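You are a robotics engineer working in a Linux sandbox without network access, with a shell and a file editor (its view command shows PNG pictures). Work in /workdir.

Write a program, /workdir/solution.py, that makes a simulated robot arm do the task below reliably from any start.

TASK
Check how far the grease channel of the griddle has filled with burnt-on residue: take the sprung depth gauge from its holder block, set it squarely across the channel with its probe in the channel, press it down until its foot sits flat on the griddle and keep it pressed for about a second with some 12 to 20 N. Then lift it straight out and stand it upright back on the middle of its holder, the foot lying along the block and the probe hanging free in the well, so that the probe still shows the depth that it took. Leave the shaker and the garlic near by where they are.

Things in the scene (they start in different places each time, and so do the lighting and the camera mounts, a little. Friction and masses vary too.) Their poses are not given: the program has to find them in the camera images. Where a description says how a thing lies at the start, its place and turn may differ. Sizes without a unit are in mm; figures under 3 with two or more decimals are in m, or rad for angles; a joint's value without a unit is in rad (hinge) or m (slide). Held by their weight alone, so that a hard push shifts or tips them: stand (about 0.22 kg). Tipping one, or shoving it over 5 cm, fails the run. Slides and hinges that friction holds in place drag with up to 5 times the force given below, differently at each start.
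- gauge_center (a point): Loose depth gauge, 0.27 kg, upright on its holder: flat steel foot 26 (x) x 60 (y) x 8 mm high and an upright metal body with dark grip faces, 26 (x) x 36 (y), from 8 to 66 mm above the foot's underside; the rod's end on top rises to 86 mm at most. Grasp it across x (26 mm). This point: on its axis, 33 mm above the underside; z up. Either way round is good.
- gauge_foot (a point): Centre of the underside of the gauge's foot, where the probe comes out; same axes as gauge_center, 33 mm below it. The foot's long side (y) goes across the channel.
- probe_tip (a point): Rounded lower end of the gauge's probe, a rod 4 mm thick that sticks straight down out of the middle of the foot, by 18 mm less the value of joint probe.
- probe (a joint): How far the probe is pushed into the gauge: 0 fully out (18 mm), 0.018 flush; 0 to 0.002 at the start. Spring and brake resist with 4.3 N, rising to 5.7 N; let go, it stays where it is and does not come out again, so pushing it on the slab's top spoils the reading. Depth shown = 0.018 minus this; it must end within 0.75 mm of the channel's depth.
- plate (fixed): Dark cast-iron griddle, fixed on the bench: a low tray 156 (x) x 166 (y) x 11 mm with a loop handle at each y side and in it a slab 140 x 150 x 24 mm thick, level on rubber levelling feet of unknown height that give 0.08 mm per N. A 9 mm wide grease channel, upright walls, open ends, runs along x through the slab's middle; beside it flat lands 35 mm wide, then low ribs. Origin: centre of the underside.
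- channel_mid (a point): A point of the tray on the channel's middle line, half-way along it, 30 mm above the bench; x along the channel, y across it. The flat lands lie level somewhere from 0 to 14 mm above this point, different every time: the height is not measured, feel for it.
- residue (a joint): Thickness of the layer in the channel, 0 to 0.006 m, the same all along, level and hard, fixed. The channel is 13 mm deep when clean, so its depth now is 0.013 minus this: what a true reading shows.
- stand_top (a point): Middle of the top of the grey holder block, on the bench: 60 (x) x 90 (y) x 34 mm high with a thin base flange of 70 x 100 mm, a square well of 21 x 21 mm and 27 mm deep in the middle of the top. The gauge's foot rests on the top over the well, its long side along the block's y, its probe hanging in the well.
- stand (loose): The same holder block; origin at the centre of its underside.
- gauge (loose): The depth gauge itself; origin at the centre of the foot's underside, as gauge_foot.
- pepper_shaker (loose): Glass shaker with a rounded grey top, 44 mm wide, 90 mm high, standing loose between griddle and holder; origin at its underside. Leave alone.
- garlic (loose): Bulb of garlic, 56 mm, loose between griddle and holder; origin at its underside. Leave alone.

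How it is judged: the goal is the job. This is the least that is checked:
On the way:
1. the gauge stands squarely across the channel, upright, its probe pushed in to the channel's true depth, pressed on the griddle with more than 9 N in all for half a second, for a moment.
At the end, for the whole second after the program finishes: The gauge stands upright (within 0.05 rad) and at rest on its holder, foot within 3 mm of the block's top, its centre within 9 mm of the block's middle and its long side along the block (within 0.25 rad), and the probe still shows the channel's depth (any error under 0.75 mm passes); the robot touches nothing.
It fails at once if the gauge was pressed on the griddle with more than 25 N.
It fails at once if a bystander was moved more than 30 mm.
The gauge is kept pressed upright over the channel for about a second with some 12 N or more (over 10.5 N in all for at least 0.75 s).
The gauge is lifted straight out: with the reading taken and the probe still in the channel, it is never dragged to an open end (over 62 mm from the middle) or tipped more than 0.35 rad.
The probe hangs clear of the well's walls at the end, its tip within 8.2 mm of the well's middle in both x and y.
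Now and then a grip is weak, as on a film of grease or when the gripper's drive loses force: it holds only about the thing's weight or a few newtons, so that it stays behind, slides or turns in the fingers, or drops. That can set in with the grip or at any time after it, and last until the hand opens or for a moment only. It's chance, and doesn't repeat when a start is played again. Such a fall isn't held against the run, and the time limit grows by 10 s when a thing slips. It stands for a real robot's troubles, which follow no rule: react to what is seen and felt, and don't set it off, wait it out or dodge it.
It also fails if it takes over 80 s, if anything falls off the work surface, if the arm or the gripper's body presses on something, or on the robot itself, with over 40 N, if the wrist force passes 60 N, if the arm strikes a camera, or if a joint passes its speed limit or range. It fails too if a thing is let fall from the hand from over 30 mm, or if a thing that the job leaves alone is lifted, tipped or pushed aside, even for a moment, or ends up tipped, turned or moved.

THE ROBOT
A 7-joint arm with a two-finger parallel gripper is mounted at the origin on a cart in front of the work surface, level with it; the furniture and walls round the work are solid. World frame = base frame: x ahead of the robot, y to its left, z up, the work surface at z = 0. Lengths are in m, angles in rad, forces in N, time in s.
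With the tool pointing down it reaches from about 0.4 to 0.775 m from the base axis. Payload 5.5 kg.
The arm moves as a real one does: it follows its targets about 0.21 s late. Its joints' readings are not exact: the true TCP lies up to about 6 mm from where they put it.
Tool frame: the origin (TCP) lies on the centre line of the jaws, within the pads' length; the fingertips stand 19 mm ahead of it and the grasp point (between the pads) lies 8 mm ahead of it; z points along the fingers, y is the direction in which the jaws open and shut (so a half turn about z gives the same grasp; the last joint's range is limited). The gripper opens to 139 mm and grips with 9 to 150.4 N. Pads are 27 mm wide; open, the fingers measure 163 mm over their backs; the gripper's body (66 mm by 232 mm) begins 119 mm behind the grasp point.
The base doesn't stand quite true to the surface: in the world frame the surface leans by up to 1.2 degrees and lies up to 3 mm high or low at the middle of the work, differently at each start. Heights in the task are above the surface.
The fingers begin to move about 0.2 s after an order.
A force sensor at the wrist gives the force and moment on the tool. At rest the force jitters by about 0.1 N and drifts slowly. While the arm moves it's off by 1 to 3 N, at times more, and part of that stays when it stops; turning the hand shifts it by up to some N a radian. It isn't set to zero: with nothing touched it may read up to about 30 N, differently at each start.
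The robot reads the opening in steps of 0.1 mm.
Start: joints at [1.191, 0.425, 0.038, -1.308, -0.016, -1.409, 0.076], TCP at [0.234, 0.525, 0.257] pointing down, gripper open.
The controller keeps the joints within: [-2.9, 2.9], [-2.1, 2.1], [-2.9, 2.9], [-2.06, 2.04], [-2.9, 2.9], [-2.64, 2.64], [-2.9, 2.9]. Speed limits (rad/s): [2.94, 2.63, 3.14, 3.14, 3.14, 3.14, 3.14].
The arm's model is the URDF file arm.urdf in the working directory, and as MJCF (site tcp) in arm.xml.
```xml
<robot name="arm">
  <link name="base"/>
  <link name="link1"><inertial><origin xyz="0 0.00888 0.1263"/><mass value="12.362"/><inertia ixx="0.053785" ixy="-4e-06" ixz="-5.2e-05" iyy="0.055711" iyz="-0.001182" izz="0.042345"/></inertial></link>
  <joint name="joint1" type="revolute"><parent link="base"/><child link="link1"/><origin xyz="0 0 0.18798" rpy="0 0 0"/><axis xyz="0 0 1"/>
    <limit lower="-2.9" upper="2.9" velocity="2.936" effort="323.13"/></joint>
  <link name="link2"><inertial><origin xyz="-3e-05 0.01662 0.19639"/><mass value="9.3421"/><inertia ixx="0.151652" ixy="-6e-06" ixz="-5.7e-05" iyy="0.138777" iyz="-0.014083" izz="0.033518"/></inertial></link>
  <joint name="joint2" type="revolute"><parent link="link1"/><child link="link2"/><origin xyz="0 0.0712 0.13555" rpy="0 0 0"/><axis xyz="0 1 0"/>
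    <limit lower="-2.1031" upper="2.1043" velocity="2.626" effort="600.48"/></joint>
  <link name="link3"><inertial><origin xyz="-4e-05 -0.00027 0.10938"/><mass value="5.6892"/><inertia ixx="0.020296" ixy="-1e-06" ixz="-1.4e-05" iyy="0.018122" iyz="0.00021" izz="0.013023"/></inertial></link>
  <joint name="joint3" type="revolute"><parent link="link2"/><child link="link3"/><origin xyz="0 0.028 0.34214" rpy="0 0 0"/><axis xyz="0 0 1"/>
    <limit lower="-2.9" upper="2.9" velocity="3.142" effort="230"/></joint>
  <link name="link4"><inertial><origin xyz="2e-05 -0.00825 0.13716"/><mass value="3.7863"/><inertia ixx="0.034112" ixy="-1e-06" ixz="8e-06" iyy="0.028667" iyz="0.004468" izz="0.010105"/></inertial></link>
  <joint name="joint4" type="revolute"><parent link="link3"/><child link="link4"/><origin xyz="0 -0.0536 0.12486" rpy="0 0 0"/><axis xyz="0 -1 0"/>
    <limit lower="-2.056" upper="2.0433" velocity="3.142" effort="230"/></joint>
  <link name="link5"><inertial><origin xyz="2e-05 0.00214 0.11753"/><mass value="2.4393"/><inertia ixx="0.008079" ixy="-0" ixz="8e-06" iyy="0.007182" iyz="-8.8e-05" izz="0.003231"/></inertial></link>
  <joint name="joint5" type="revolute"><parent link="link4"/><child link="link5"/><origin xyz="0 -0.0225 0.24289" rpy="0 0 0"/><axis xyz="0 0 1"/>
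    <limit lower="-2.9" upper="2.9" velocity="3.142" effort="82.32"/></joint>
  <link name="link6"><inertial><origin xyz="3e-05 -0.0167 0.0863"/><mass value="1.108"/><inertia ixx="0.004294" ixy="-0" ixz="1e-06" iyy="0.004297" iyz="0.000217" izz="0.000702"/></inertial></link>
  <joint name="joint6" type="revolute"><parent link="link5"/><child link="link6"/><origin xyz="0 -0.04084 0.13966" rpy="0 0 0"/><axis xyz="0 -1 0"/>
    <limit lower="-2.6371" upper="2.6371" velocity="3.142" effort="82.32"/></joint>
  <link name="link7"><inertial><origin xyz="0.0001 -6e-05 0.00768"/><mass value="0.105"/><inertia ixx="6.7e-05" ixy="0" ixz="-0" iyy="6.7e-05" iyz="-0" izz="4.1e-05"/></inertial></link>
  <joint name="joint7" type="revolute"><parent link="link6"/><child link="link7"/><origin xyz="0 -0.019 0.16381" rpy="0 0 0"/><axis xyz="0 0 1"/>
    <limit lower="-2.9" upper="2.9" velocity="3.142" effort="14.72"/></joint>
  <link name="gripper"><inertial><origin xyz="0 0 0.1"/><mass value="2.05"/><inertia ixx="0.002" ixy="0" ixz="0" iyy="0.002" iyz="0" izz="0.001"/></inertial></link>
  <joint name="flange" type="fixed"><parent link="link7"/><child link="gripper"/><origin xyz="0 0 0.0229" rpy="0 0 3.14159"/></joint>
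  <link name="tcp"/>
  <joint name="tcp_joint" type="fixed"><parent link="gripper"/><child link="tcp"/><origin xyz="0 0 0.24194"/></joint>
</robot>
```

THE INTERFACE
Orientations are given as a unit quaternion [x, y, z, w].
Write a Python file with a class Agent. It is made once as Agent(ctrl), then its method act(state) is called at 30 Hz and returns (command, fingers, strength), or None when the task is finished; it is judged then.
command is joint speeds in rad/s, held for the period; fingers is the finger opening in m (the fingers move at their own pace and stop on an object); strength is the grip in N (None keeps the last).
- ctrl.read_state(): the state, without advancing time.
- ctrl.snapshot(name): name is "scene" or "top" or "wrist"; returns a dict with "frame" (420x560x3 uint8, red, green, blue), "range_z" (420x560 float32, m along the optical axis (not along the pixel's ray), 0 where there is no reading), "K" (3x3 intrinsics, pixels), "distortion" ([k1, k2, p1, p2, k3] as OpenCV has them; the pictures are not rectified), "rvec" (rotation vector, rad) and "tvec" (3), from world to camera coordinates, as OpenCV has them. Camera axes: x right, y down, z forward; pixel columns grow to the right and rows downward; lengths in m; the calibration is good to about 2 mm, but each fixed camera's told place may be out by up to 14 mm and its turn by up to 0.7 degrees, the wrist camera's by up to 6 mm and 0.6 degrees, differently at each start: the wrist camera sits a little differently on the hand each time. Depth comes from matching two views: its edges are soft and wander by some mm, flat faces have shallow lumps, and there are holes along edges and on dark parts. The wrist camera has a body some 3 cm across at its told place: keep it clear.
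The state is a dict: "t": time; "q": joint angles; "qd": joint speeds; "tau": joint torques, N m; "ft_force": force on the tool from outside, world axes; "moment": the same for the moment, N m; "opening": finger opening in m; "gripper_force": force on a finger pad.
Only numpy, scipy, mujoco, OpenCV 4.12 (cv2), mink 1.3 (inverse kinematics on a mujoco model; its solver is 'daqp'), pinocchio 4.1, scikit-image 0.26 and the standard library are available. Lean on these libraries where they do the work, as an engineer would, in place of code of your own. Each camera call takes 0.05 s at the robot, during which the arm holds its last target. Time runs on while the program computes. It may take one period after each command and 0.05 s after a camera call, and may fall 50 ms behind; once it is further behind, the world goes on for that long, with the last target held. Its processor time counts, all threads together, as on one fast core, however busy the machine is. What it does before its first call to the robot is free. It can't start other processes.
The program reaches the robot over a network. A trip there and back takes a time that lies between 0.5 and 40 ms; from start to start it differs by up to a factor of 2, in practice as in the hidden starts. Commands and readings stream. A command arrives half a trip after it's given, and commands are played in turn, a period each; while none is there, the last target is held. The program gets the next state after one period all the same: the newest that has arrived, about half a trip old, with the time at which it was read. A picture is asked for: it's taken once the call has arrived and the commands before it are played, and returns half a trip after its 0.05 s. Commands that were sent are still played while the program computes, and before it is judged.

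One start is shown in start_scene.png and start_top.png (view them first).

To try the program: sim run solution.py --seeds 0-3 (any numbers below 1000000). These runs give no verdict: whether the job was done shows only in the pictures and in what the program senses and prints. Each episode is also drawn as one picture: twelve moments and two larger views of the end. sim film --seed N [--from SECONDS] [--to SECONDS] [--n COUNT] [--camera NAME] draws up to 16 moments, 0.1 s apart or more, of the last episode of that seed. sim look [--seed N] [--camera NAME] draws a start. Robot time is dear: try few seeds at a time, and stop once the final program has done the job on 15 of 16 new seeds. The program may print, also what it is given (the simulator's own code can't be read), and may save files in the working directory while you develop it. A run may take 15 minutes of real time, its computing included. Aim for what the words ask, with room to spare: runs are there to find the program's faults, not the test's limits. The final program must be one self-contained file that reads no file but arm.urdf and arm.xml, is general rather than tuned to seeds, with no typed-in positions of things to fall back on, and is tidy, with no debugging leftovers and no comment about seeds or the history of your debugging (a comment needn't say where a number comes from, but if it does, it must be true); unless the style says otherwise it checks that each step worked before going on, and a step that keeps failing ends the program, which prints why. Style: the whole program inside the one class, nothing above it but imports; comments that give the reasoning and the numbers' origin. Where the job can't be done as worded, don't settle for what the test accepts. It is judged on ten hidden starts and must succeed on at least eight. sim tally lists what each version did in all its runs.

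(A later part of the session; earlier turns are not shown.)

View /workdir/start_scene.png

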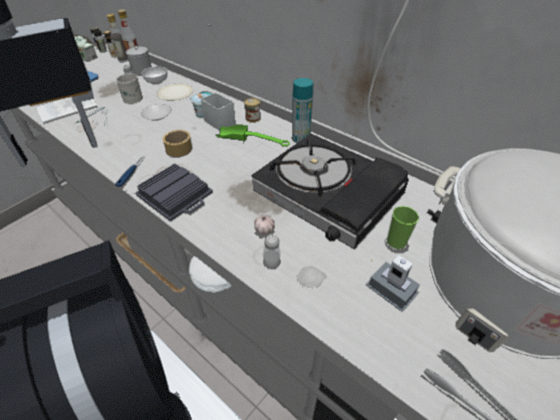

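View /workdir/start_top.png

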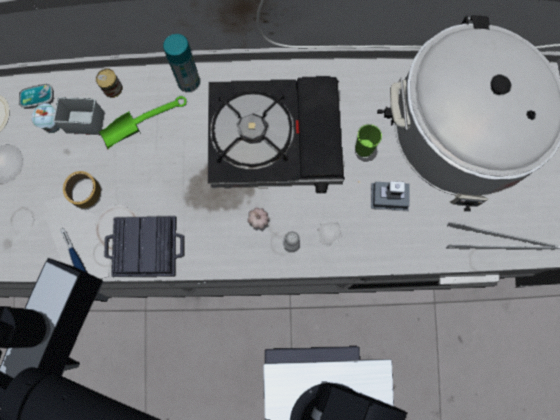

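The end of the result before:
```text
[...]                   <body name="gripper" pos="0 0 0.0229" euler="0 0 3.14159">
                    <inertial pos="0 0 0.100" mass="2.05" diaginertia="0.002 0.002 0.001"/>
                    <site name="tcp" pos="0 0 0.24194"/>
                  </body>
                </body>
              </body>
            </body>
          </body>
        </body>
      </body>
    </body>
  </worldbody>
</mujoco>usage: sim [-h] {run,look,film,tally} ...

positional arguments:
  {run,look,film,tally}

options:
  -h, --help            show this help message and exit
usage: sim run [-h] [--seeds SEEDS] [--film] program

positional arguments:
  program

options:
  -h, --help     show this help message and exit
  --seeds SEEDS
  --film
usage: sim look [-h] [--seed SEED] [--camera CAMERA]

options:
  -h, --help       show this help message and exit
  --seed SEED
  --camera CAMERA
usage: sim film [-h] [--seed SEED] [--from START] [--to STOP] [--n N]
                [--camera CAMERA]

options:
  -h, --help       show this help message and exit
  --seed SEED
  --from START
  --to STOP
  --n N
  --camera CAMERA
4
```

```bash
cd /workdir; for s in 1 2 3 4 5 6; do sim look --seed $s --camera top; done; sim look --seed 1 --camera wrist; sim look --seed 1; ls pics; python -c "import matplotlib; print(matplotlib.__version__)"
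```

```text
picture: /workdir/pics/look_1.png
picture: /workdir/pics/look_2.png
picture: /workdir/pics/look_3.png
picture: /workdir/pics/look_4.png
picture: /workdir/pics/look_5.png
picture: /workdir/pics/look_6.png
picture: /workdir/pics/look_7.png
picture: /workdir/pics/look_8.png
look_1.png
look_2.png
look_3.png
look_4.png
look_5.png
look_6.png
look_7.png
look_8.png
Traceback (most recent call last):
  File "<string>", line 1, in <module>
    import matplotlib; print(matplotlib.__version__)
    ^^^^^^^^^^^^^^^^^
ModuleNotFoundError: No module named 'matplotlib'
```

```bash
cd /workdir; python -c "
import cv2,numpy as np
im=[cv2.imread(f'pics/look_{i}.png') for i in range(1,9)]
print([i.shape for i in im])
im=[cv2.resize(i,(560,420)) for i in im]
im.append(im[0]*0)
cv2.imwrite('m.png',np.vstack([np.hstack(im[i:i+3]) for i in (0,3,6)]))"
```

View /workdir/m.png

```text
[(420, 560, 3), (420, 560, 3), (420, 560, 3), (420, 560, 3), (420, 560, 3), (420, 560, 3), (420, 560, 3), (420, 560, 3)]
```

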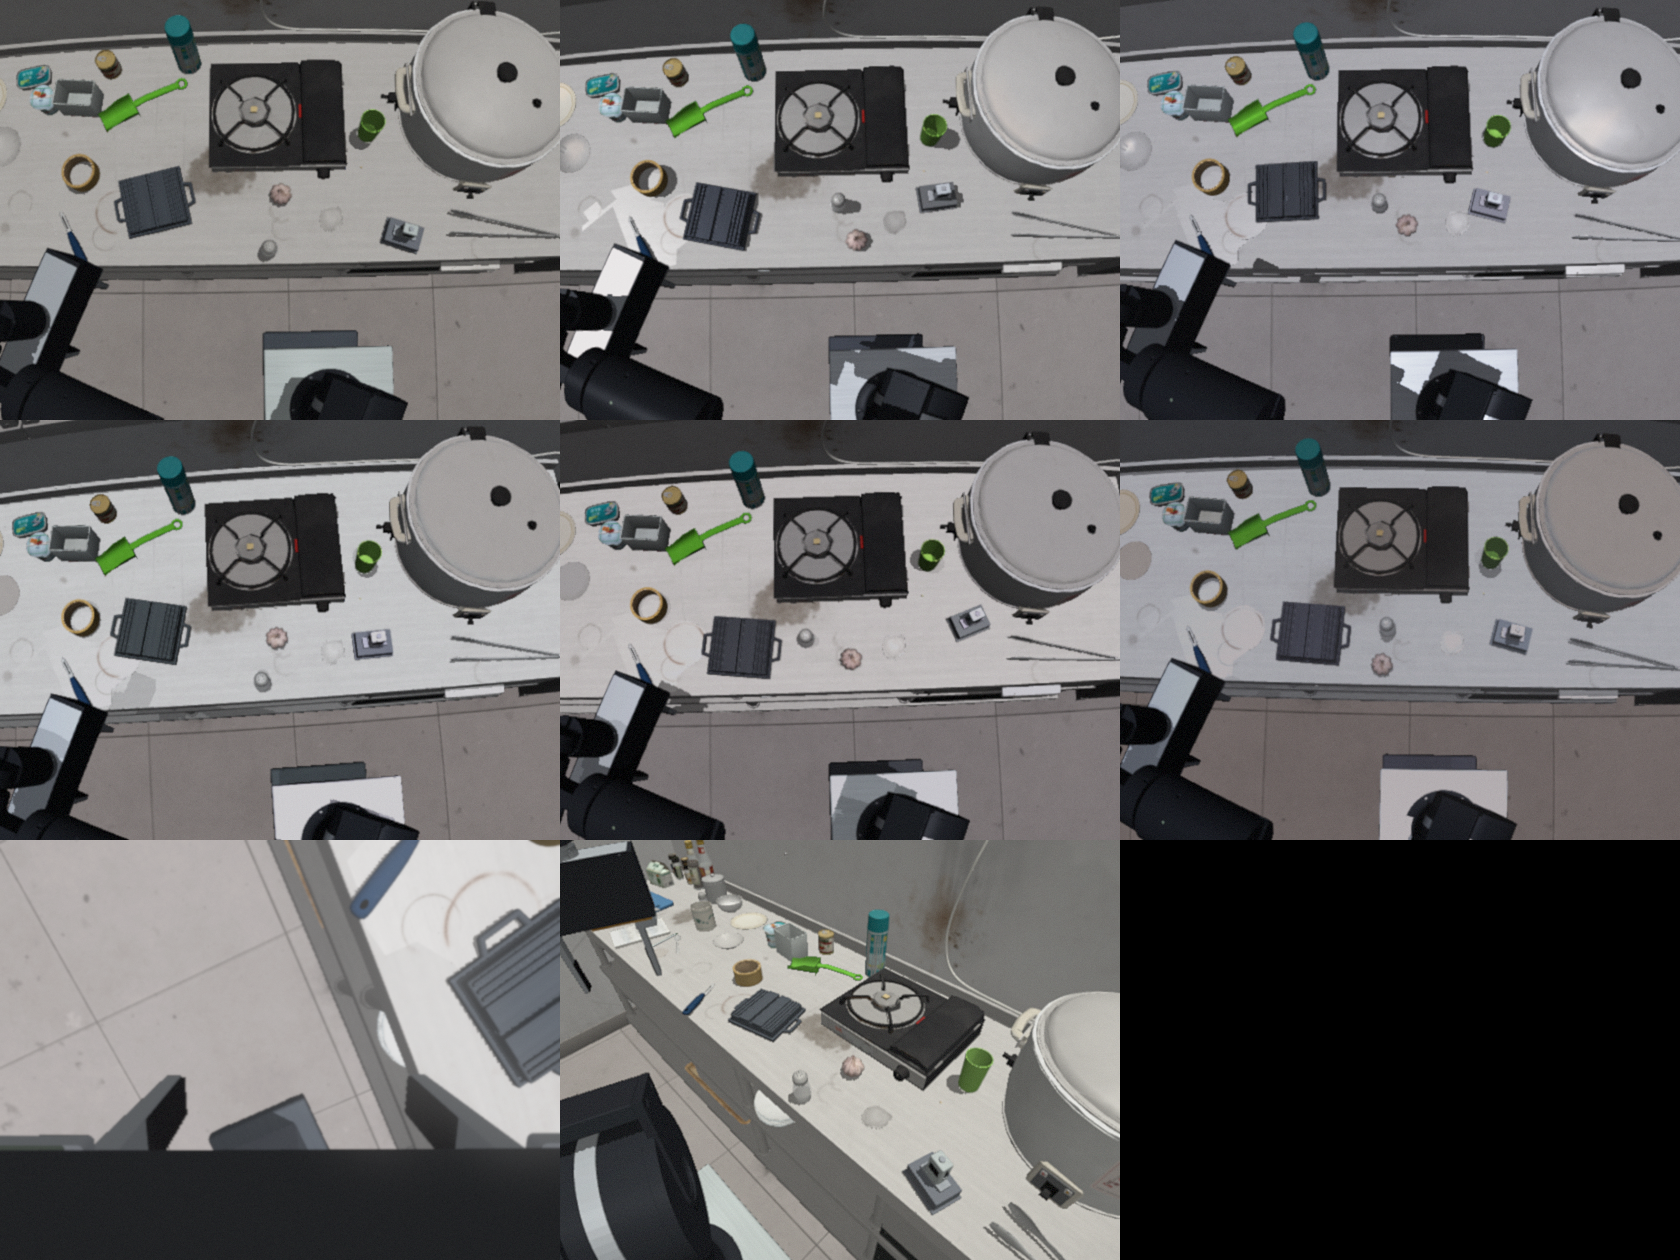

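```bash
cd /workdir; mkdir -p d; cat > e0.py <<'E'
import numpy as np, pickle, time, os
class Agent:
    def __init__(s,ctrl):
        s.c=ctrl; s.n=0
        print([a for a in dir(ctrl) if not a.startswith('_')])
    def act(s,st):
        s.n+=1
        if s.n==3:
            d={k:s.c.snapshot(k) for k in('top','scene','wrist')}; d['st']=st
            pickle.dump(d,open('d/e0_%d.pkl'%len([f for f in os.listdir('d') if f.startswith('e0')]),'wb')); print(st)
            return None
        return np.zeros(7),0.139,None
E
sim run e0.py --seeds 0-2; ls d
cat > lib.py <<'E'
import numpy as np, cv2, pickle, mujoco
m=mujoco.MjModel.from_xml_path('arm.xml'); dd=mujoco.MjData(m)
def fk(q):
    dd.qpos[:]=q; mujoco.mj_kinematics(m,dd); T=np.eye(4); T[:3,:3]=dd.site_xmat[0].reshape(3,3); T[:3,3]=dd.site_xpos[0]; return T
def cam(s):
    R=cv2.Rodrigues(np.array(s['rvec'],float))[0]; T=np.eye(4); T[:3,:3]=R.T; T[:3,3]=-R.T@np.array(s['tvec']).ravel(); return T
def cloud(s):
    v,u=np.mgrid[:420,:560]
    n=cv2.undistortPointsIter(np.stack([u,v],-1).reshape(-1,1,2).astype(float),np.array(s['K']),np.array(s['distortion']),None,None,(3,20,1e-9)).reshape(420,560,2)
    z=s['range_z']; P=np.dstack([n*z[...,None],z]); T=cam(s); P=P@T[:3,:3].T+T[:3,3]; P[z==0]=np.nan; return P
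def col(z,lo,hi):
    c=cv2.applyColorMap(np.clip(np.nan_to_num((z-lo)/(hi-lo))*255,0,255).astype(np.uint8),cv2.COLORMAP_TURBO); c[np.isnan(z)]=0; return c
np.set_printoptions(precision=4,suppress=True,linewidth=160)
E
python -c "
from lib import *
for i in range(3):
  d=pickle.load(open(f'd/e0_{i}.pkl','rb'))
  for k in ('top','scene','wrist'):
    s=d[k]; print(k,s.keys(),np.array(s['K']).ravel(),s['distortion']); print(cam(s))
  print(np.linalg.inv(fk(d['st']['q']))@cam(d['wrist'])); print(fk(d['st']['q']))
  if i==0: cv2.imwrite('m.png',np.vstack([np.hstack([d[k]['frame'][...,::-1],col(cloud(d[k])[...,2],-.02,.13)]) for k in ('top','scene','wrist')]))
"
```

View /workdir/m.png

```text
seed 0: ran (1.6 s)
  peaks (forces smoothed over 0.04 s; joint_speed as a share of its limit): {'wrist_N': 0.07, 'joint_speed': 0.0}
  printed:
    ['PlanningError', 'read_state', 'snapshot']
    {'t': 0.0583, 'q': array([ 1.1905968 ,  0.42479073,  0.03767482, -1.3089779 , -0.01553023,
           -1.40878832,  0.07640608]), 'qd': array([ 6.26358235e-04, -3.44959713e-04,  2.25140324e-04, -7.97321805e-04,
           -5.12083508e-04,  1.97168347e-04, -3.90333181e-05]), 'tau': array([-1.57584877e-01, -7.35618971e+01, -3.26107762e+00,  2.55609995e+01,
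           -1.84365361e+00, -1.16538646e-01, -5.89665668e-02]), 'ft_force': array([ 2.75006872,  4.9070715 , -8.18983111]), 'moment': array([ 0.10682039, -0.15160116, -0.04445804]), 'gripper_force': 0.0, 'opening': 0.138736}
seed 1: ran (1.57 s)
  peaks (forces smoothed over 0.04 s; joint_speed as a share of its limit): {'wrist_N': 0.05, 'joint_speed': 0.0}
  printed:
    ['PlanningError', 'read_state', 'snapshot']
    {'t': 0.0583, 'q': array([ 1.19061476,  0.42478833,  0.03768072, -1.3089893 , -0.01551548,
           -1.40880499,  0.07639855]), 'qd': array([-5.59656019e-04,  6.20810651e-04, -5.50882061e-04,  8.61116285e-04,
           -5.23456693e-05, -1.49181896e-03,  5.79005977e-05]), 'tau': array([-1.03665468e+00, -7.24859452e+01, -3.49180608e+00,  2.57921833e+01,
           -1.98779490e+00,  4.58483817e-02,  2.85853358e-02]), 'ft_force': array([ 0.78908814, -4.84609652, -2.02247856]), 'moment': array([-0.05923027,  0.00895879, -0.0545683 ]), 'gripper_force': 0.0, 'opening': 0.138736}
seed 2: ran (1.57 s)
  peaks (forces smoothed over 0.04 s; joint_speed as a share of its limit): {'wrist_N': 0.03, 'joint_speed': 0.0}
  printed:
    ['PlanningError', 'read_state', 'snapshot']
    {'t': 0.0583, 'q': array([ 1.19060299,  0.42479567,  0.03767044, -1.30831488, -0.01552544,
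           -1.40879343,  0.07639445]), 'qd': array([ 2.49908023e-04,  1.19856024e-04, -3.43808210e-04, -8.64197163e-04,
            3.53153505e-04, -1.85932962e-03, -1.36083581e-05]), 'tau': array([ 3.48618424e-02, -7.39329337e+01, -3.28730446e+00,  2.83798864e+01,
           -1.87221568e+00, -2.14247350e-01, -1.32926037e-02]), 'ft_force': array([-0.24557802, -1.91479723, -7.04772035]), 'moment': array([ 0.06029501,  0.0836068 , -0.01459972]), 'gripper_force': 0.0, 'opening': 0.138736}
seed 0 drawn, picture: /workdir/pics/film_3_0.png
seed 1 drawn, picture: /workdir/pics/film_3_1.png
seed 2 drawn, picture: /workdir/pics/film_3_2.png
3 run
e0_0.pkl
e0_1.pkl
e0_2.pkl
top dict_keys(['frame', 'range_z', 'K', 'distortion', 'rvec', 'tvec']) [542.2011   0.     278.7742   0.     542.2011 213.0833   0.       0.       1.    ] [-0.2012  0.      0.      0.      0.    ]
[[-0.0187 -0.9862  0.1646  0.2525]
 [-0.9998  0.0186 -0.0026  0.1366]
 [-0.0005 -0.1646 -0.9864  1.3525]
 [ 0.      0.      0.      1.    ]]
scene dict_keys(['frame', 'range_z', 'K', 'distortion', 'rvec', 'tvec']) [360.9134   0.     278.5043   0.     360.9134 213.2167   0.       0.       1.    ] [-0.0575  0.      0.      0.      0.    ]
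[[ 0.6935 -0.5291  0.489   0.1027]
 [-0.7203 -0.4945  0.4864 -0.2784]
 [-0.0155 -0.6896 -0.724   0.6796]
 [ 0.      0.      0.      1.    ]]
wrist dict_keys(['frame', 'range_z', 'K', 'distortion', 'rvec', 'tvec']) [397.8159   0.     279.2726   0.     397.8159 210.5768   0.       0.       1.    ] [-0.0133  0.      0.      0.      0.    ]
[[ 0.9137 -0.3957 -0.0926  0.2541]
 [-0.4064 -0.8893 -0.2098  0.6064]
 [ 0.0007  0.2294 -0.9733  0.4793]
 [ 0.      0.      0.      1.    ]]
[[ 0.0012 -0.9735 -0.2287  0.0825]
 [ 1.      0.001   0.0011 -0.015 ]
 [-0.0008 -0.2287  0.9735 -0.2221]
 [ 0.      0.      0.      1.    ]]
[[ 0.4075  0.9132 -0.0004  0.2341]
 [ 0.9132 -0.4075 -0.0006  0.5248]
 [-0.0007 -0.0002 -1.      0.2572]
 [ 0.      0.      0.      1.    ]]
top dict_keys(['frame', 'range_z', 'K', 'distortion', 'rvec', 'tvec']) [542.2011   0.     278.7742   0.     542.2011 213.0833   0.       0.       1.    ] [-0.2012  0.      0.      0.      0.    ]
[[-0.0256 -0.9781  0.2066  0.2185]
 [-0.9994  0.03    0.018   0.1045]
 [-0.0238 -0.206  -0.9783  1.3846]
 [ 0.      0.      0.      1.    ]]
scene dict_keys(['frame', 'range_z', 'K', 'distortion', 'rvec', 'tvec']) [360.9134   0.     278.5043   0.     360.9134 213.2167   0.       0.       1.    ] [-0.0575  0.      0.      0.      0.    ]
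[[ 0.6975 -0.5183  0.4948  0.0622]
 [-0.7165 -0.4945  0.492  -0.303 ]
 [-0.0103 -0.6977 -0.7163  0.6703]
 [ 0.      0.      0.      1.    ]]
wrist dict_keys(['frame', 'range_z', 'K', 'distortion', 'rvec', 'tvec']) [397.8159   0.     279.2726   0.     397.8159 210.5768   0.       0.       1.    ] [-0.0133  0.      0.      0.      0.    ]
[[ 0.9137 -0.3958 -0.0924  0.2542]
 [-0.4064 -0.8894 -0.2092  0.6065]
 [ 0.0006  0.2287 -0.9735  0.4796]
 [ 0.      0.      0.      1.    ]]
[[ 0.0012 -0.9735 -0.2287  0.0825]
 [ 1.      0.001   0.0011 -0.015 ]
 [-0.0008 -0.2287  0.9735 -0.2221]
 [ 0.      0.      0.      1.    ]]
[[ 0.4075  0.9132 -0.0002  0.2342]
 [ 0.9132 -0.4075  0.      0.5251]
 [-0.     -0.0002 -1.      0.2575]
 [ 0.      0.      0.      1.    ]]
top dict_keys(['frame', 'range_z', 'K', 'distortion', 'rvec', 'tvec']) [542.2011   0.     278.7742   0.     542.2011 213.0833   0.       0.       1.    ] [-0.2012  0.      0.      0.      0.    ]
[[-0.0101 -0.9789  0.2039  0.2407]
 [-0.9999  0.0121  0.0084  0.1276]
 [-0.0107 -0.2037 -0.979   1.3622]
 [ 0.      0.      0.      1.    ]]
scene dict_keys(['frame', 'range_z', 'K', 'distortion', 'rvec', 'tvec']) [360.9134   0.     278.5043   0.     360.9134 213.2167   0.       0.       1.    ] [-0.0575  0.      0.      0.      0.    ]
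[[ 0.6865 -0.5418  0.4849  0.0721]
 [-0.7261 -0.4755  0.4966 -0.3074]
 [-0.0385 -0.6931 -0.7199  0.6757]
 [ 0.      0.      0.      1.    ]]
wrist dict_keys(['frame', 'range_z', 'K', 'distortion', 'rvec', 'tvec']) [397.8159   0.     279.2726   0.     397.8159 210.5768   0.       0.       1.    ] [-0.0133  0.      0.      0.      0.    ]
[[ 0.9137 -0.3957 -0.0926  0.2541]
 [-0.4064 -0.8893 -0.2098  0.6064]
 [ 0.0007  0.2294 -0.9733  0.4793]
 [ 0.      0.      0.      1.    ]]
[[ 0.0012 -0.9735 -0.2287  0.0825]
 [ 1.      0.001   0.0011 -0.015 ]
 [-0.0008 -0.2287  0.9735 -0.2221]
 [ 0.      0.      0.      1.    ]]
[[ 0.4075  0.9132 -0.0004  0.2341]
 [ 0.9132 -0.4075 -0.0006  0.5248]
 [-0.0007 -0.0001 -1.      0.2572]
 [ 0.      0.      0.      1.    ]]
```

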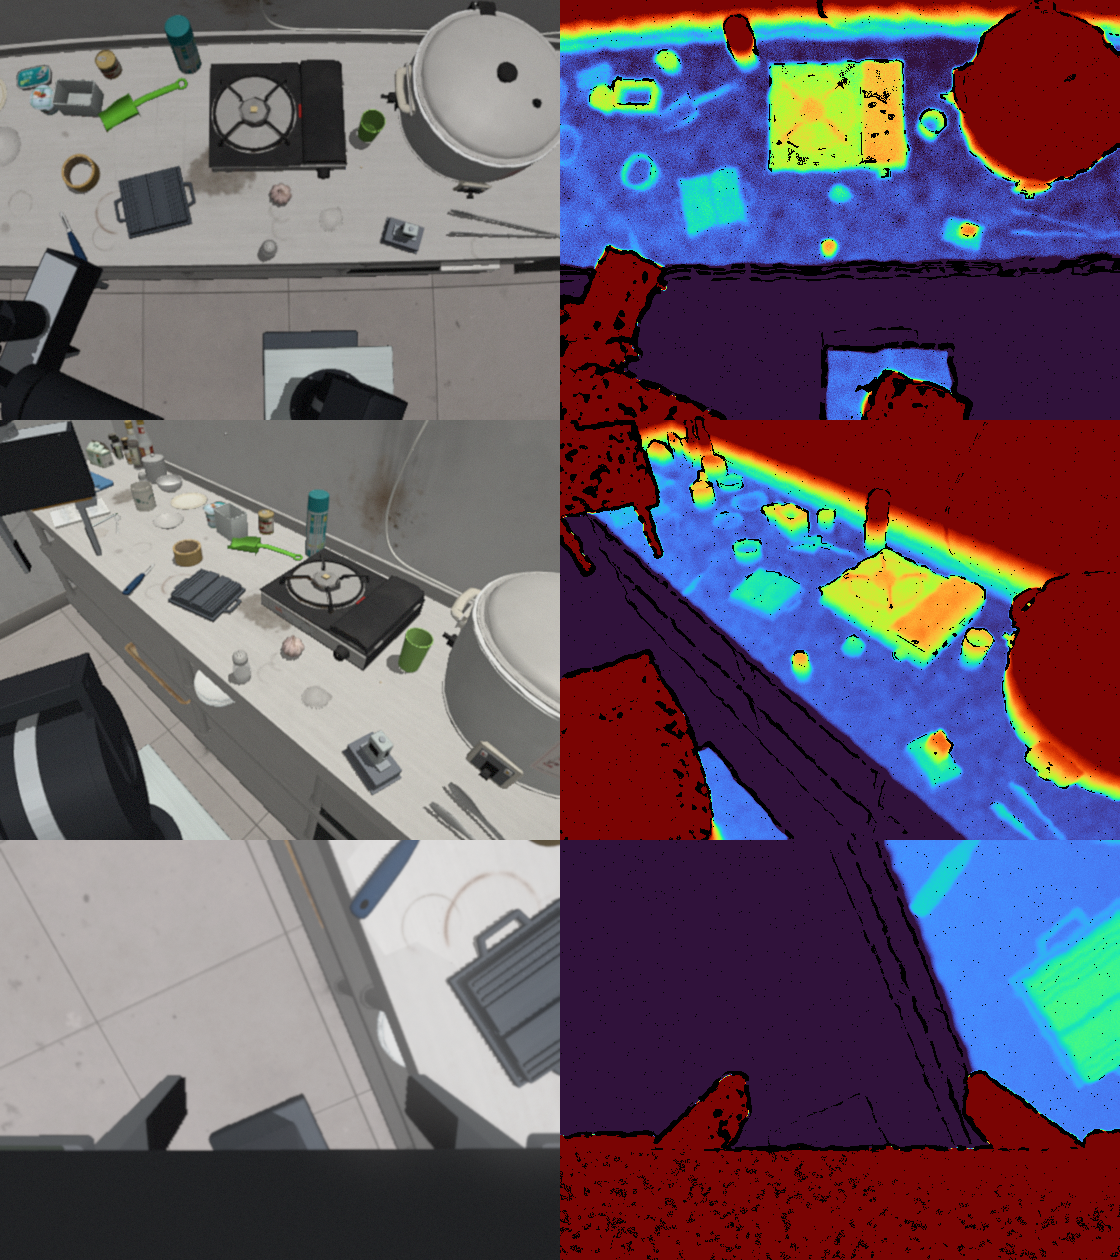

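```bash
cd /workdir; cat > base.py <<'E'
import cv2
import mink
import mujoco
import numpy as np
from scipy import ndimage, optimize
from scipy.spatial.transform import Rotation, Slerp
import pickle

class Agent:
    DT = 1/30
    def __init__(self, ctrl):
        self.ctrl = ctrl
        self.model = mujoco.MjModel.from_xml_path("arm.xml")
        self.data = mujoco.MjData(self.model)
        self.config = mink.Configuration(self.model)
        self.reach = mink.FrameTask("tcp", "site", position_cost=1.0, orientation_cost=0.5)
        self.posture = mink.PostureTask(self.model, cost=[0,0,2e-3,0,0,0,0], gain=0.05)
        self.posture.set_target(np.zeros(7))
        self.limits = [mink.ConfigurationLimit(self.model, min_distance_from_limits=0.03), mink.VelocityLimit(self.model, {f"joint{i}": 1.8 for i in range(1, 8)})]
        self.rays = {}
        self.fingers, self.strength = 0.139, None
        self.script = None
        self.log=[]; self.pics={}
    def act(self, state):
        self.state = state
        if self.script is None:
            self.config.update(np.array(state["q"]))
            self.goal = self.fk(state["q"])
            self.script = self.job()
        self.log.append((state,self.goal.copy(),self.fk(state['q'])))
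        v = next(self.script, None)
        if v is None:
            import os
            pickle.dump((self.log,self.pics),open('d/%s_%.4f.pkl'%(self.TAG,self.log[0][0]['ft_force'][0]),'wb')); print(self.log[0][0]['ft_force'][0])
        return None if v is None else (v, self.fingers, self.strength)
    def fk(self, q):
        self.data.qpos[:] = q
        mujoco.mj_kinematics(self.model, self.data)
        return self.pose(self.data.site_xmat[0].reshape(3, 3), self.data.site_xpos[0])
    @staticmethod
    def pose(R, p):
        T = np.eye(4); T[:3, :3], T[:3, 3] = R, p
        return T
    def step(self, T):
        self.goal = T
        self.reach.set_target(mink.SE3.from_matrix(T))
        v = mink.solve_ik(self.config, [self.reach, self.posture], self.DT, "daqp", damping=1e-8, limits=self.limits)
        self.config.integrate_inplace(v, self.DT)
        return v
    def wait(self, t):
        for _ in range(round(t/self.DT)): yield self.step(self.goal)
    def move(self, T, speed=0.3):
        A = self.goal
        turn = Rotation.from_matrix(T[:3,:3]@A[:3,:3].T).as_rotvec()
        d = np.linalg.norm(T[:3,3]-A[:3,3])
        n = int(np.ceil(max(1.875*d/speed, 1.875*np.linalg.norm(turn)/1.2, np.sqrt(5.8*d/1.0),0.2)/self.DT))
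        for u in np.arange(1,n+1)/n:
            s = u**3*(10-15*u+6*u*u)
            yield self.step(self.pose(Rotation.from_rotvec(s*turn).as_matrix()@A[:3,:3], A[:3,3]+s*(T[:3,3]-A[:3,3])))
    def snap(self,name,cam='wrist'):
        s=self.ctrl.snapshot(cam); s['st']=self.state; self.pics[name]=s; return s
    def down(self,yaw,p):
        c,s=np.cos(yaw),np.sin(yaw)
        return self.pose(np.array([[-s,c,0],[c,s,0],[0,0,-1.]]),p)
    def coarse(self,s):
        v,u=np.mgrid[:420,:560]
        n=cv2.undistortPoints(np.stack([u,v],-1).reshape(-1,1,2).astype(float),np.array(s['K']),np.array(s['distortion'])).reshape(420,560,2)
        z=s['range_z']; R=cv2.Rodrigues(np.array(s['rvec']))[0]
        P=(np.dstack([n*z[...,None],z])[z>0]-s['tvec'])@R
        P=P[(P[:,0]>.3)&(P[:,0]<.85)&(abs(P[:,1])<.7)]
        B=P[::20]; c=np.zeros(3)
        for tol in (.03,.015,.008,.005):
            A=np.c_[B[:,:2],np.ones(len(B))]; k=abs(A@c-B[:,2])<tol
            c=np.linalg.lstsq(A[k],B[k,2],rcond=None)[0]
        h=P[:,2]-P[:,:2]@c[:2]-c[2]
        res=.004; ij=((P[:,:2]-[.3,-.7])/res).astype(int)
        H=np.full((138,350),-1,np.float32); np.maximum.at(H,(ij[:,0],ij[:,1]),h)
        W=(H>-.03).astype(np.float32); H=np.clip(H,0,.15)*W
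        g=np.arange(-30,31)*res; X,Y=np.meshgrid(g,g,indexing='ij'); out=[]
        for boxes,ext in (([(.078,.083,.011),(.07,.075,.038)],(.095,.1)),([(.03,.045,.034),(.013,.03,.042),(.013,.018,.1)],(.05,.065))):
            best=(9,)
            for yaw in np.radians(np.arange(-90,90,5)):
                x=abs(X*np.cos(yaw)+Y*np.sin(yaw)); y=abs(-X*np.sin(yaw)+Y*np.cos(yaw))
                t=np.zeros_like(X)
                for a,b,hh in boxes: t[(x<a)&(y<b)]=hh
                m=((x<ext[0])&(y<ext[1]))*1.
                f=lambda I,k: cv2.filter2D(I,-1,k.astype(np.float32),borderType=cv2.BORDER_CONSTANT)
                w=f(W,m); e=(f(H*H,m)-2*f(H,t)+f(W,t*t))/np.maximum(w,1); e[w<.6*m.sum()]=9
                i=np.unravel_index(e.argmin(),e.shape)
                if e[i]<best[0]: best=(e[i],yaw,(np.array(i)+.5)*res+[.3,-.7])
            print(np.sqrt(best[0]),best[1:]); out.append(best[1:])
        return out
E
cp base.py e1.py; cat >> e1.py <<'E'
    TAG='e1'
    def job(self):
        (gy,gp),(sy,sp)=self.coarse(self.snap('top','top'))
        if abs(gy)>.8: gy-=np.sign(gy)*np.pi/2
        for z in (.2,.12):
            yield from self.move(self.down(gy,[*gp,z])); yield from self.wait(.6); self.snap(f'g{z}')
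        yield from self.move(self.down(gy,[*gp,.22]))
        self.fingers=.08
        for z in (.22,.15):
            yield from self.move(self.down(sy,[*sp,z])); yield from self.wait(.6); self.snap(f's{z}')
        self.fingers=.026
        yield from self.wait(1.5); self.snap('f26')
        self.fingers=.0
        yield from self.wait(1); self.snap('f0')
E
sim run e1.py --seeds 0-2; ls d
```

```text
seed 0: ran (16.6 s, 2.11 s of it while the program computed)
  peaks (forces smoothed over 0.04 s; joint_speed as a share of its limit): {'wrist_N': 2.07, 'joint_speed': 0.21}
  printed:
    0.007452751 (np.float64(-0.2617993877991494), array([0.598, 0.402]))
    0.01072764 (np.float64(0.08726646259971647), array([ 0.518, -0.094]))
    2.6825505209992255
seed 1: ran (16.92 s, 2.23 s of it while the program computed)
  peaks (forces smoothed over 0.04 s; joint_speed as a share of its limit): {'wrist_N': 2.03, 'joint_speed': 0.32}
  printed:
    0.006758254 (np.float64(0.17453292519943295), array([0.514, 0.454]))
    0.01274292 (np.float64(-0.3490658503988659), array([ 0.418, -0.178]))
    0.6505938807148857
seed 2: ran (15.94 s, 1.68 s of it while the program computed)
  peaks (forces smoothed over 0.04 s; joint_speed as a share of its limit): {'wrist_N': 2.03, 'joint_speed': 0.23}
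  printed:
    0.006114462 (np.float64(-0.2617993877991494), array([0.51 , 0.442]))
    0.010432903 (np.float64(0.08726646259971647), array([ 0.542, -0.126]))
    -0.20303167906086
seed 0 drawn, picture: /workdir/pics/film_6_0.png
seed 1 drawn, picture: /workdir/pics/film_6_1.png
seed 2 drawn, picture: /workdir/pics/film_6_2.png
3 run
e0_0.pkl
e0_1.pkl
e0_2.pkl
e1_-0.2030.pkl
e1_0.6506.pkl
e1_2.6826.pkl
```

```bash
cd /workdir; python -c "
from lib import *
rows=[]
for f in ('2.6826','0.6506','-0.2030'):
  log,p=pickle.load(open(f'd/e1_{f}.pkl','rb'))
  rows.append(np.hstack([p[k]['frame'][...,::-1] for k in ('g0.12','s0.15','f26')]))
rows.append(np.hstack([col(cloud(p[k])[...,2],-.005,h) for k,h in (('g0.12',.05),('s0.15',.12),('f26',.2))]))
cv2.imwrite('m.png',np.vstack(rows))
"
```

View /workdir/m.png

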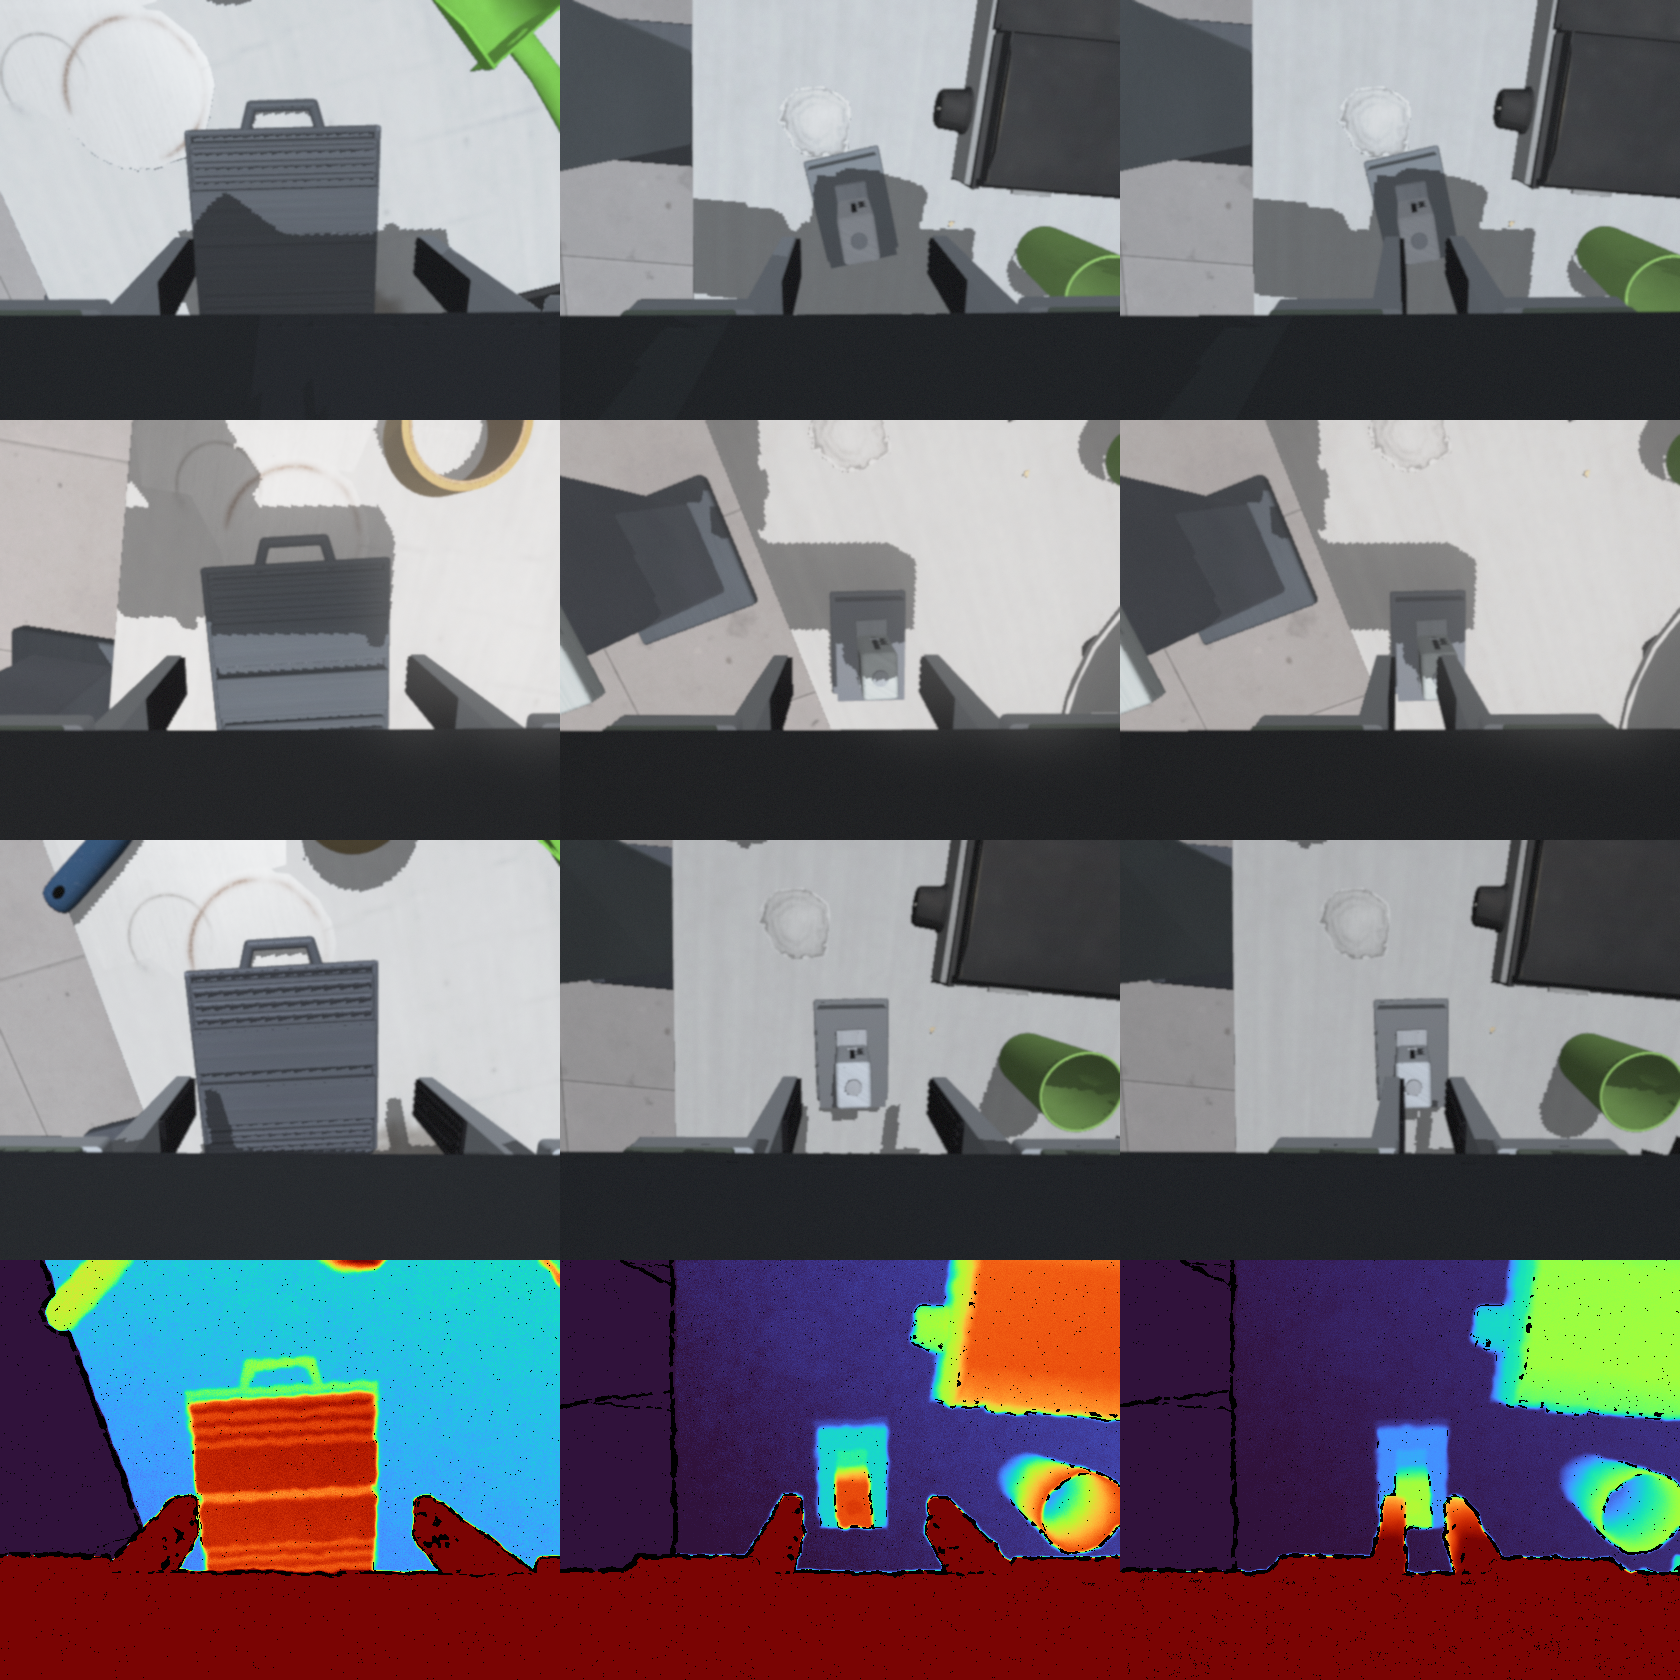

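```bash
cd /workdir; python -c "
from lib import *
rows=[]
for f in ('2.6826','0.6506','-0.2030'):
  log,p=pickle.load(open(f'd/e1_{f}.pkl','rb'))
  r=[]
  for k,(u,v,w) in (('g0.12',(180,110,210)),('s0.15',(230,145,140))):
    im=p[k]['frame'][v:v+w,u:u+w,::-1].astype(float); im=(255*np.clip((np.log(im+1)-3.4)/(2.0),0,1)).astype(np.uint8)
    z=cloud(p[k])[v:v+w,u:u+w,2]; 
    zz=np.nanmedian(z) 
    r+= [cv2.resize(im,(480,480),interpolation=cv2.INTER_CUBIC),cv2.resize(col(z,*((zz-.015,zz+.005) if k[0]=='g' else (-.01,.12))),(480,480),interpolation=0)]
  rows.append(np.hstack(r))
  print(np.linalg.inv(fk(p['f0']['st']['q']))@cam(p['f0']))
cv2.imwrite('m.png',np.vstack(rows))
for s,g,T in log[::12]: print(round(s['t'],2),(T[:3,3]-g[:3,3])*1e3,s['ft_force'],s['moment'],s['opening'],s['gripper_force'])
"
```

View /workdir/m.png

```text
[[ 0.0012 -0.9735 -0.2287  0.0825]
 [ 1.      0.001   0.0011 -0.015 ]
 [-0.0008 -0.2287  0.9735 -0.2221]
 [ 0.      0.      0.      1.    ]]
[[ 0.0012 -0.9735 -0.2287  0.0825]
 [ 1.      0.001   0.0011 -0.015 ]
 [-0.0008 -0.2287  0.9735 -0.2221]
 [ 0.      0.      0.      1.    ]]
[[ 0.0012 -0.9735 -0.2287  0.0825]
 [ 1.      0.001   0.0011 -0.015 ]
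 [-0.0008 -0.2287  0.9735 -0.2221]
 [ 0.      0.      0.      1.    ]]
0.0 [0. 0. 0.] [-0.203  -1.6862 -7.0522] [ 0.0686  0.0991 -0.0278] 0.138736 0.0
2.14 [-16.1677   4.8149   4.689 ] [-1.2516 -1.9764 -6.5905] [ 0.0533  0.1773 -0.0428] 0.138736 0.0
2.54 [-50.4732  15.5035  10.8868] [-0.9959 -1.589  -6.1515] [ 0.0746  0.1799 -0.037 ] 0.138736 0.0
2.94 [-55.9134  17.3677  12.3657] [-0.3496 -1.2327 -7.1859] [ 0.0413  0.0913 -0.0246] 0.138736 0.0
3.34 [-25.1242   7.5814   4.828 ] [ 2.189  -2.3549 -6.1189] [ 0.029  -0.017  -0.0155] 0.138736 0.0
3.74 [-1.4485  0.6189  0.4101] [ 0.1075 -1.8881 -7.1685] [ 0.0314  0.0623 -0.0313] 0.138736 0.0
4.14 [-0.2082  0.2764  0.3283] [-0.2231 -1.6892 -6.7805] [ 0.0367  0.0871 -0.0267] 0.138736 0.0
4.62 [ 0.6059  0.249  31.8125] [ 0.2366 -2.1292 -4.266 ] [ 0.0562  0.0633 -0.0305] 0.138736 0.0
5.02 [-0.5569 -0.6912 11.4128] [-0.7598 -1.669  -9.5752] [ 0.0284  0.1001 -0.0139] 0.138736 0.0
5.42 [ 0.3509 -0.1474  0.4004] [-0.5953 -1.3396 -6.7214] [ 0.0589  0.0857 -0.0389] 0.138736 0.0
5.88 [  0.2648  -0.2218 -16.6855] [ 0.2021 -1.5247 -7.2672] [ 0.0884  0.037  -0.0348] 0.138736 0.0
6.28 [  0.6365   0.121  -37.7895] [-0.2507 -2.1861 -6.9349] [ 0.0513  0.1013 -0.0203] 0.138736 0.0
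6.68 [ 0.1002  1.8333 -1.3055] [-0.1403 -1.3922 -7.407 ] [ 0.0654  0.0924 -0.0129] 0.13239199999999998 0.0
7.08 [-1.5706 17.3565 -0.3678] [-0.2202 -0.7892 -6.8148] [ 0.1072  0.0909 -0.0124] 0.08008 0.0
7.48 [-2.0464 38.5003  0.1408] [ 0.3437 -1.3211 -7.1449] [ 0.0955  0.099  -0.0165] 0.07997599999999999 0.0
7.88 [-2.8202 56.4637  0.6522] [-1.0624 -2.5768 -6.3203] [ 0.0741  0.099  -0.0196] 0.07997599999999999 0.0
8.28 [-3.0316 64.0664  1.0986] [-1.2663 -1.0174 -7.1084] [ 0.028   0.0989 -0.0343] 0.07997599999999999 0.0
8.68 [-2.8391 58.9924  1.2138] [ 0.6675 -0.717  -7.2385] [-0.0096  0.0948 -0.0174] 0.07997599999999999 0.0
9.08 [-2.1777 42.7526  1.7388] [ 0.6988 -2.187  -7.6046] [-0.0483  0.0677 -0.0104] 0.07997599999999999 0.0
9.48 [-1.3668 20.8725  1.3653] [-0.0973 -0.9731 -7.8064] [-0.0638  0.1001 -0.0094] 0.07997599999999999 0.0
9.88 [-0.3964  3.9739  0.0324] [ 0.1421 -0.9902 -7.7627] [-0.046   0.0838 -0.0092] 0.07997599999999999 0.0
10.28 [-0.0414  0.0695  0.1735] [ 0.2047 -0.7268 -7.2577] [-0.0075  0.1031 -0.0111] 0.07997599999999999 0.0
10.76 [-0.0141 -0.0731  1.8847] [ 0.1515 -0.6293 -7.4036] [-0.0065  0.1051 -0.0236] 0.07997599999999999 0.0
11.16 [ 0.4661 -0.1652 35.9696] [ 0.2164 -0.2552 -6.0958] [ 0.0037  0.0981 -0.0094] 0.07997599999999999 0.0
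11.56 [-0.3217 -0.0204  1.0343] [ 0.1501 -0.8431 -7.0269] [-0.0098  0.0979 -0.0149] 0.07997599999999999 0.0
12.03 [ 0.0673 -0.0972  0.1596] [ 0.3351 -0.8192 -6.9256] [-0.002   0.0891 -0.0102] 0.07997599999999999 0.0
12.43 [ 0.01   -0.089   0.1182] [ 0.4359 -0.7009 -7.0917] [-0.0104  0.0955 -0.0224] 0.032344 0.0
12.82 [ 0.003  -0.0839  0.1085] [ 0.3449 -0.9438 -6.8119] [-0.0041  0.096  -0.0132] 0.026 0.0
13.22 [ 0.0031 -0.0868  0.1107] [ 0.3221 -0.8733 -6.9187] [ 0.0178  0.1068 -0.0049] 0.026 0.0
13.7 [ 0.0015 -0.0887  0.1061] [ 0.2962 -1.0063 -6.9891] [-0.0006  0.0774 -0.0319] 0.026 0.0
14.1 [ 0.0101 -0.086   0.1109] [ 0.4647 -0.9676 -6.8726] [-0.0012  0.0973 -0.0256] 0.000416 0.0
14.5 [ 0.0003 -0.0897  0.1115] [ 0.3224 -1.0557 -6.989 ] [-0.0081  0.096  -0.0162] 0.000416 0.0
```

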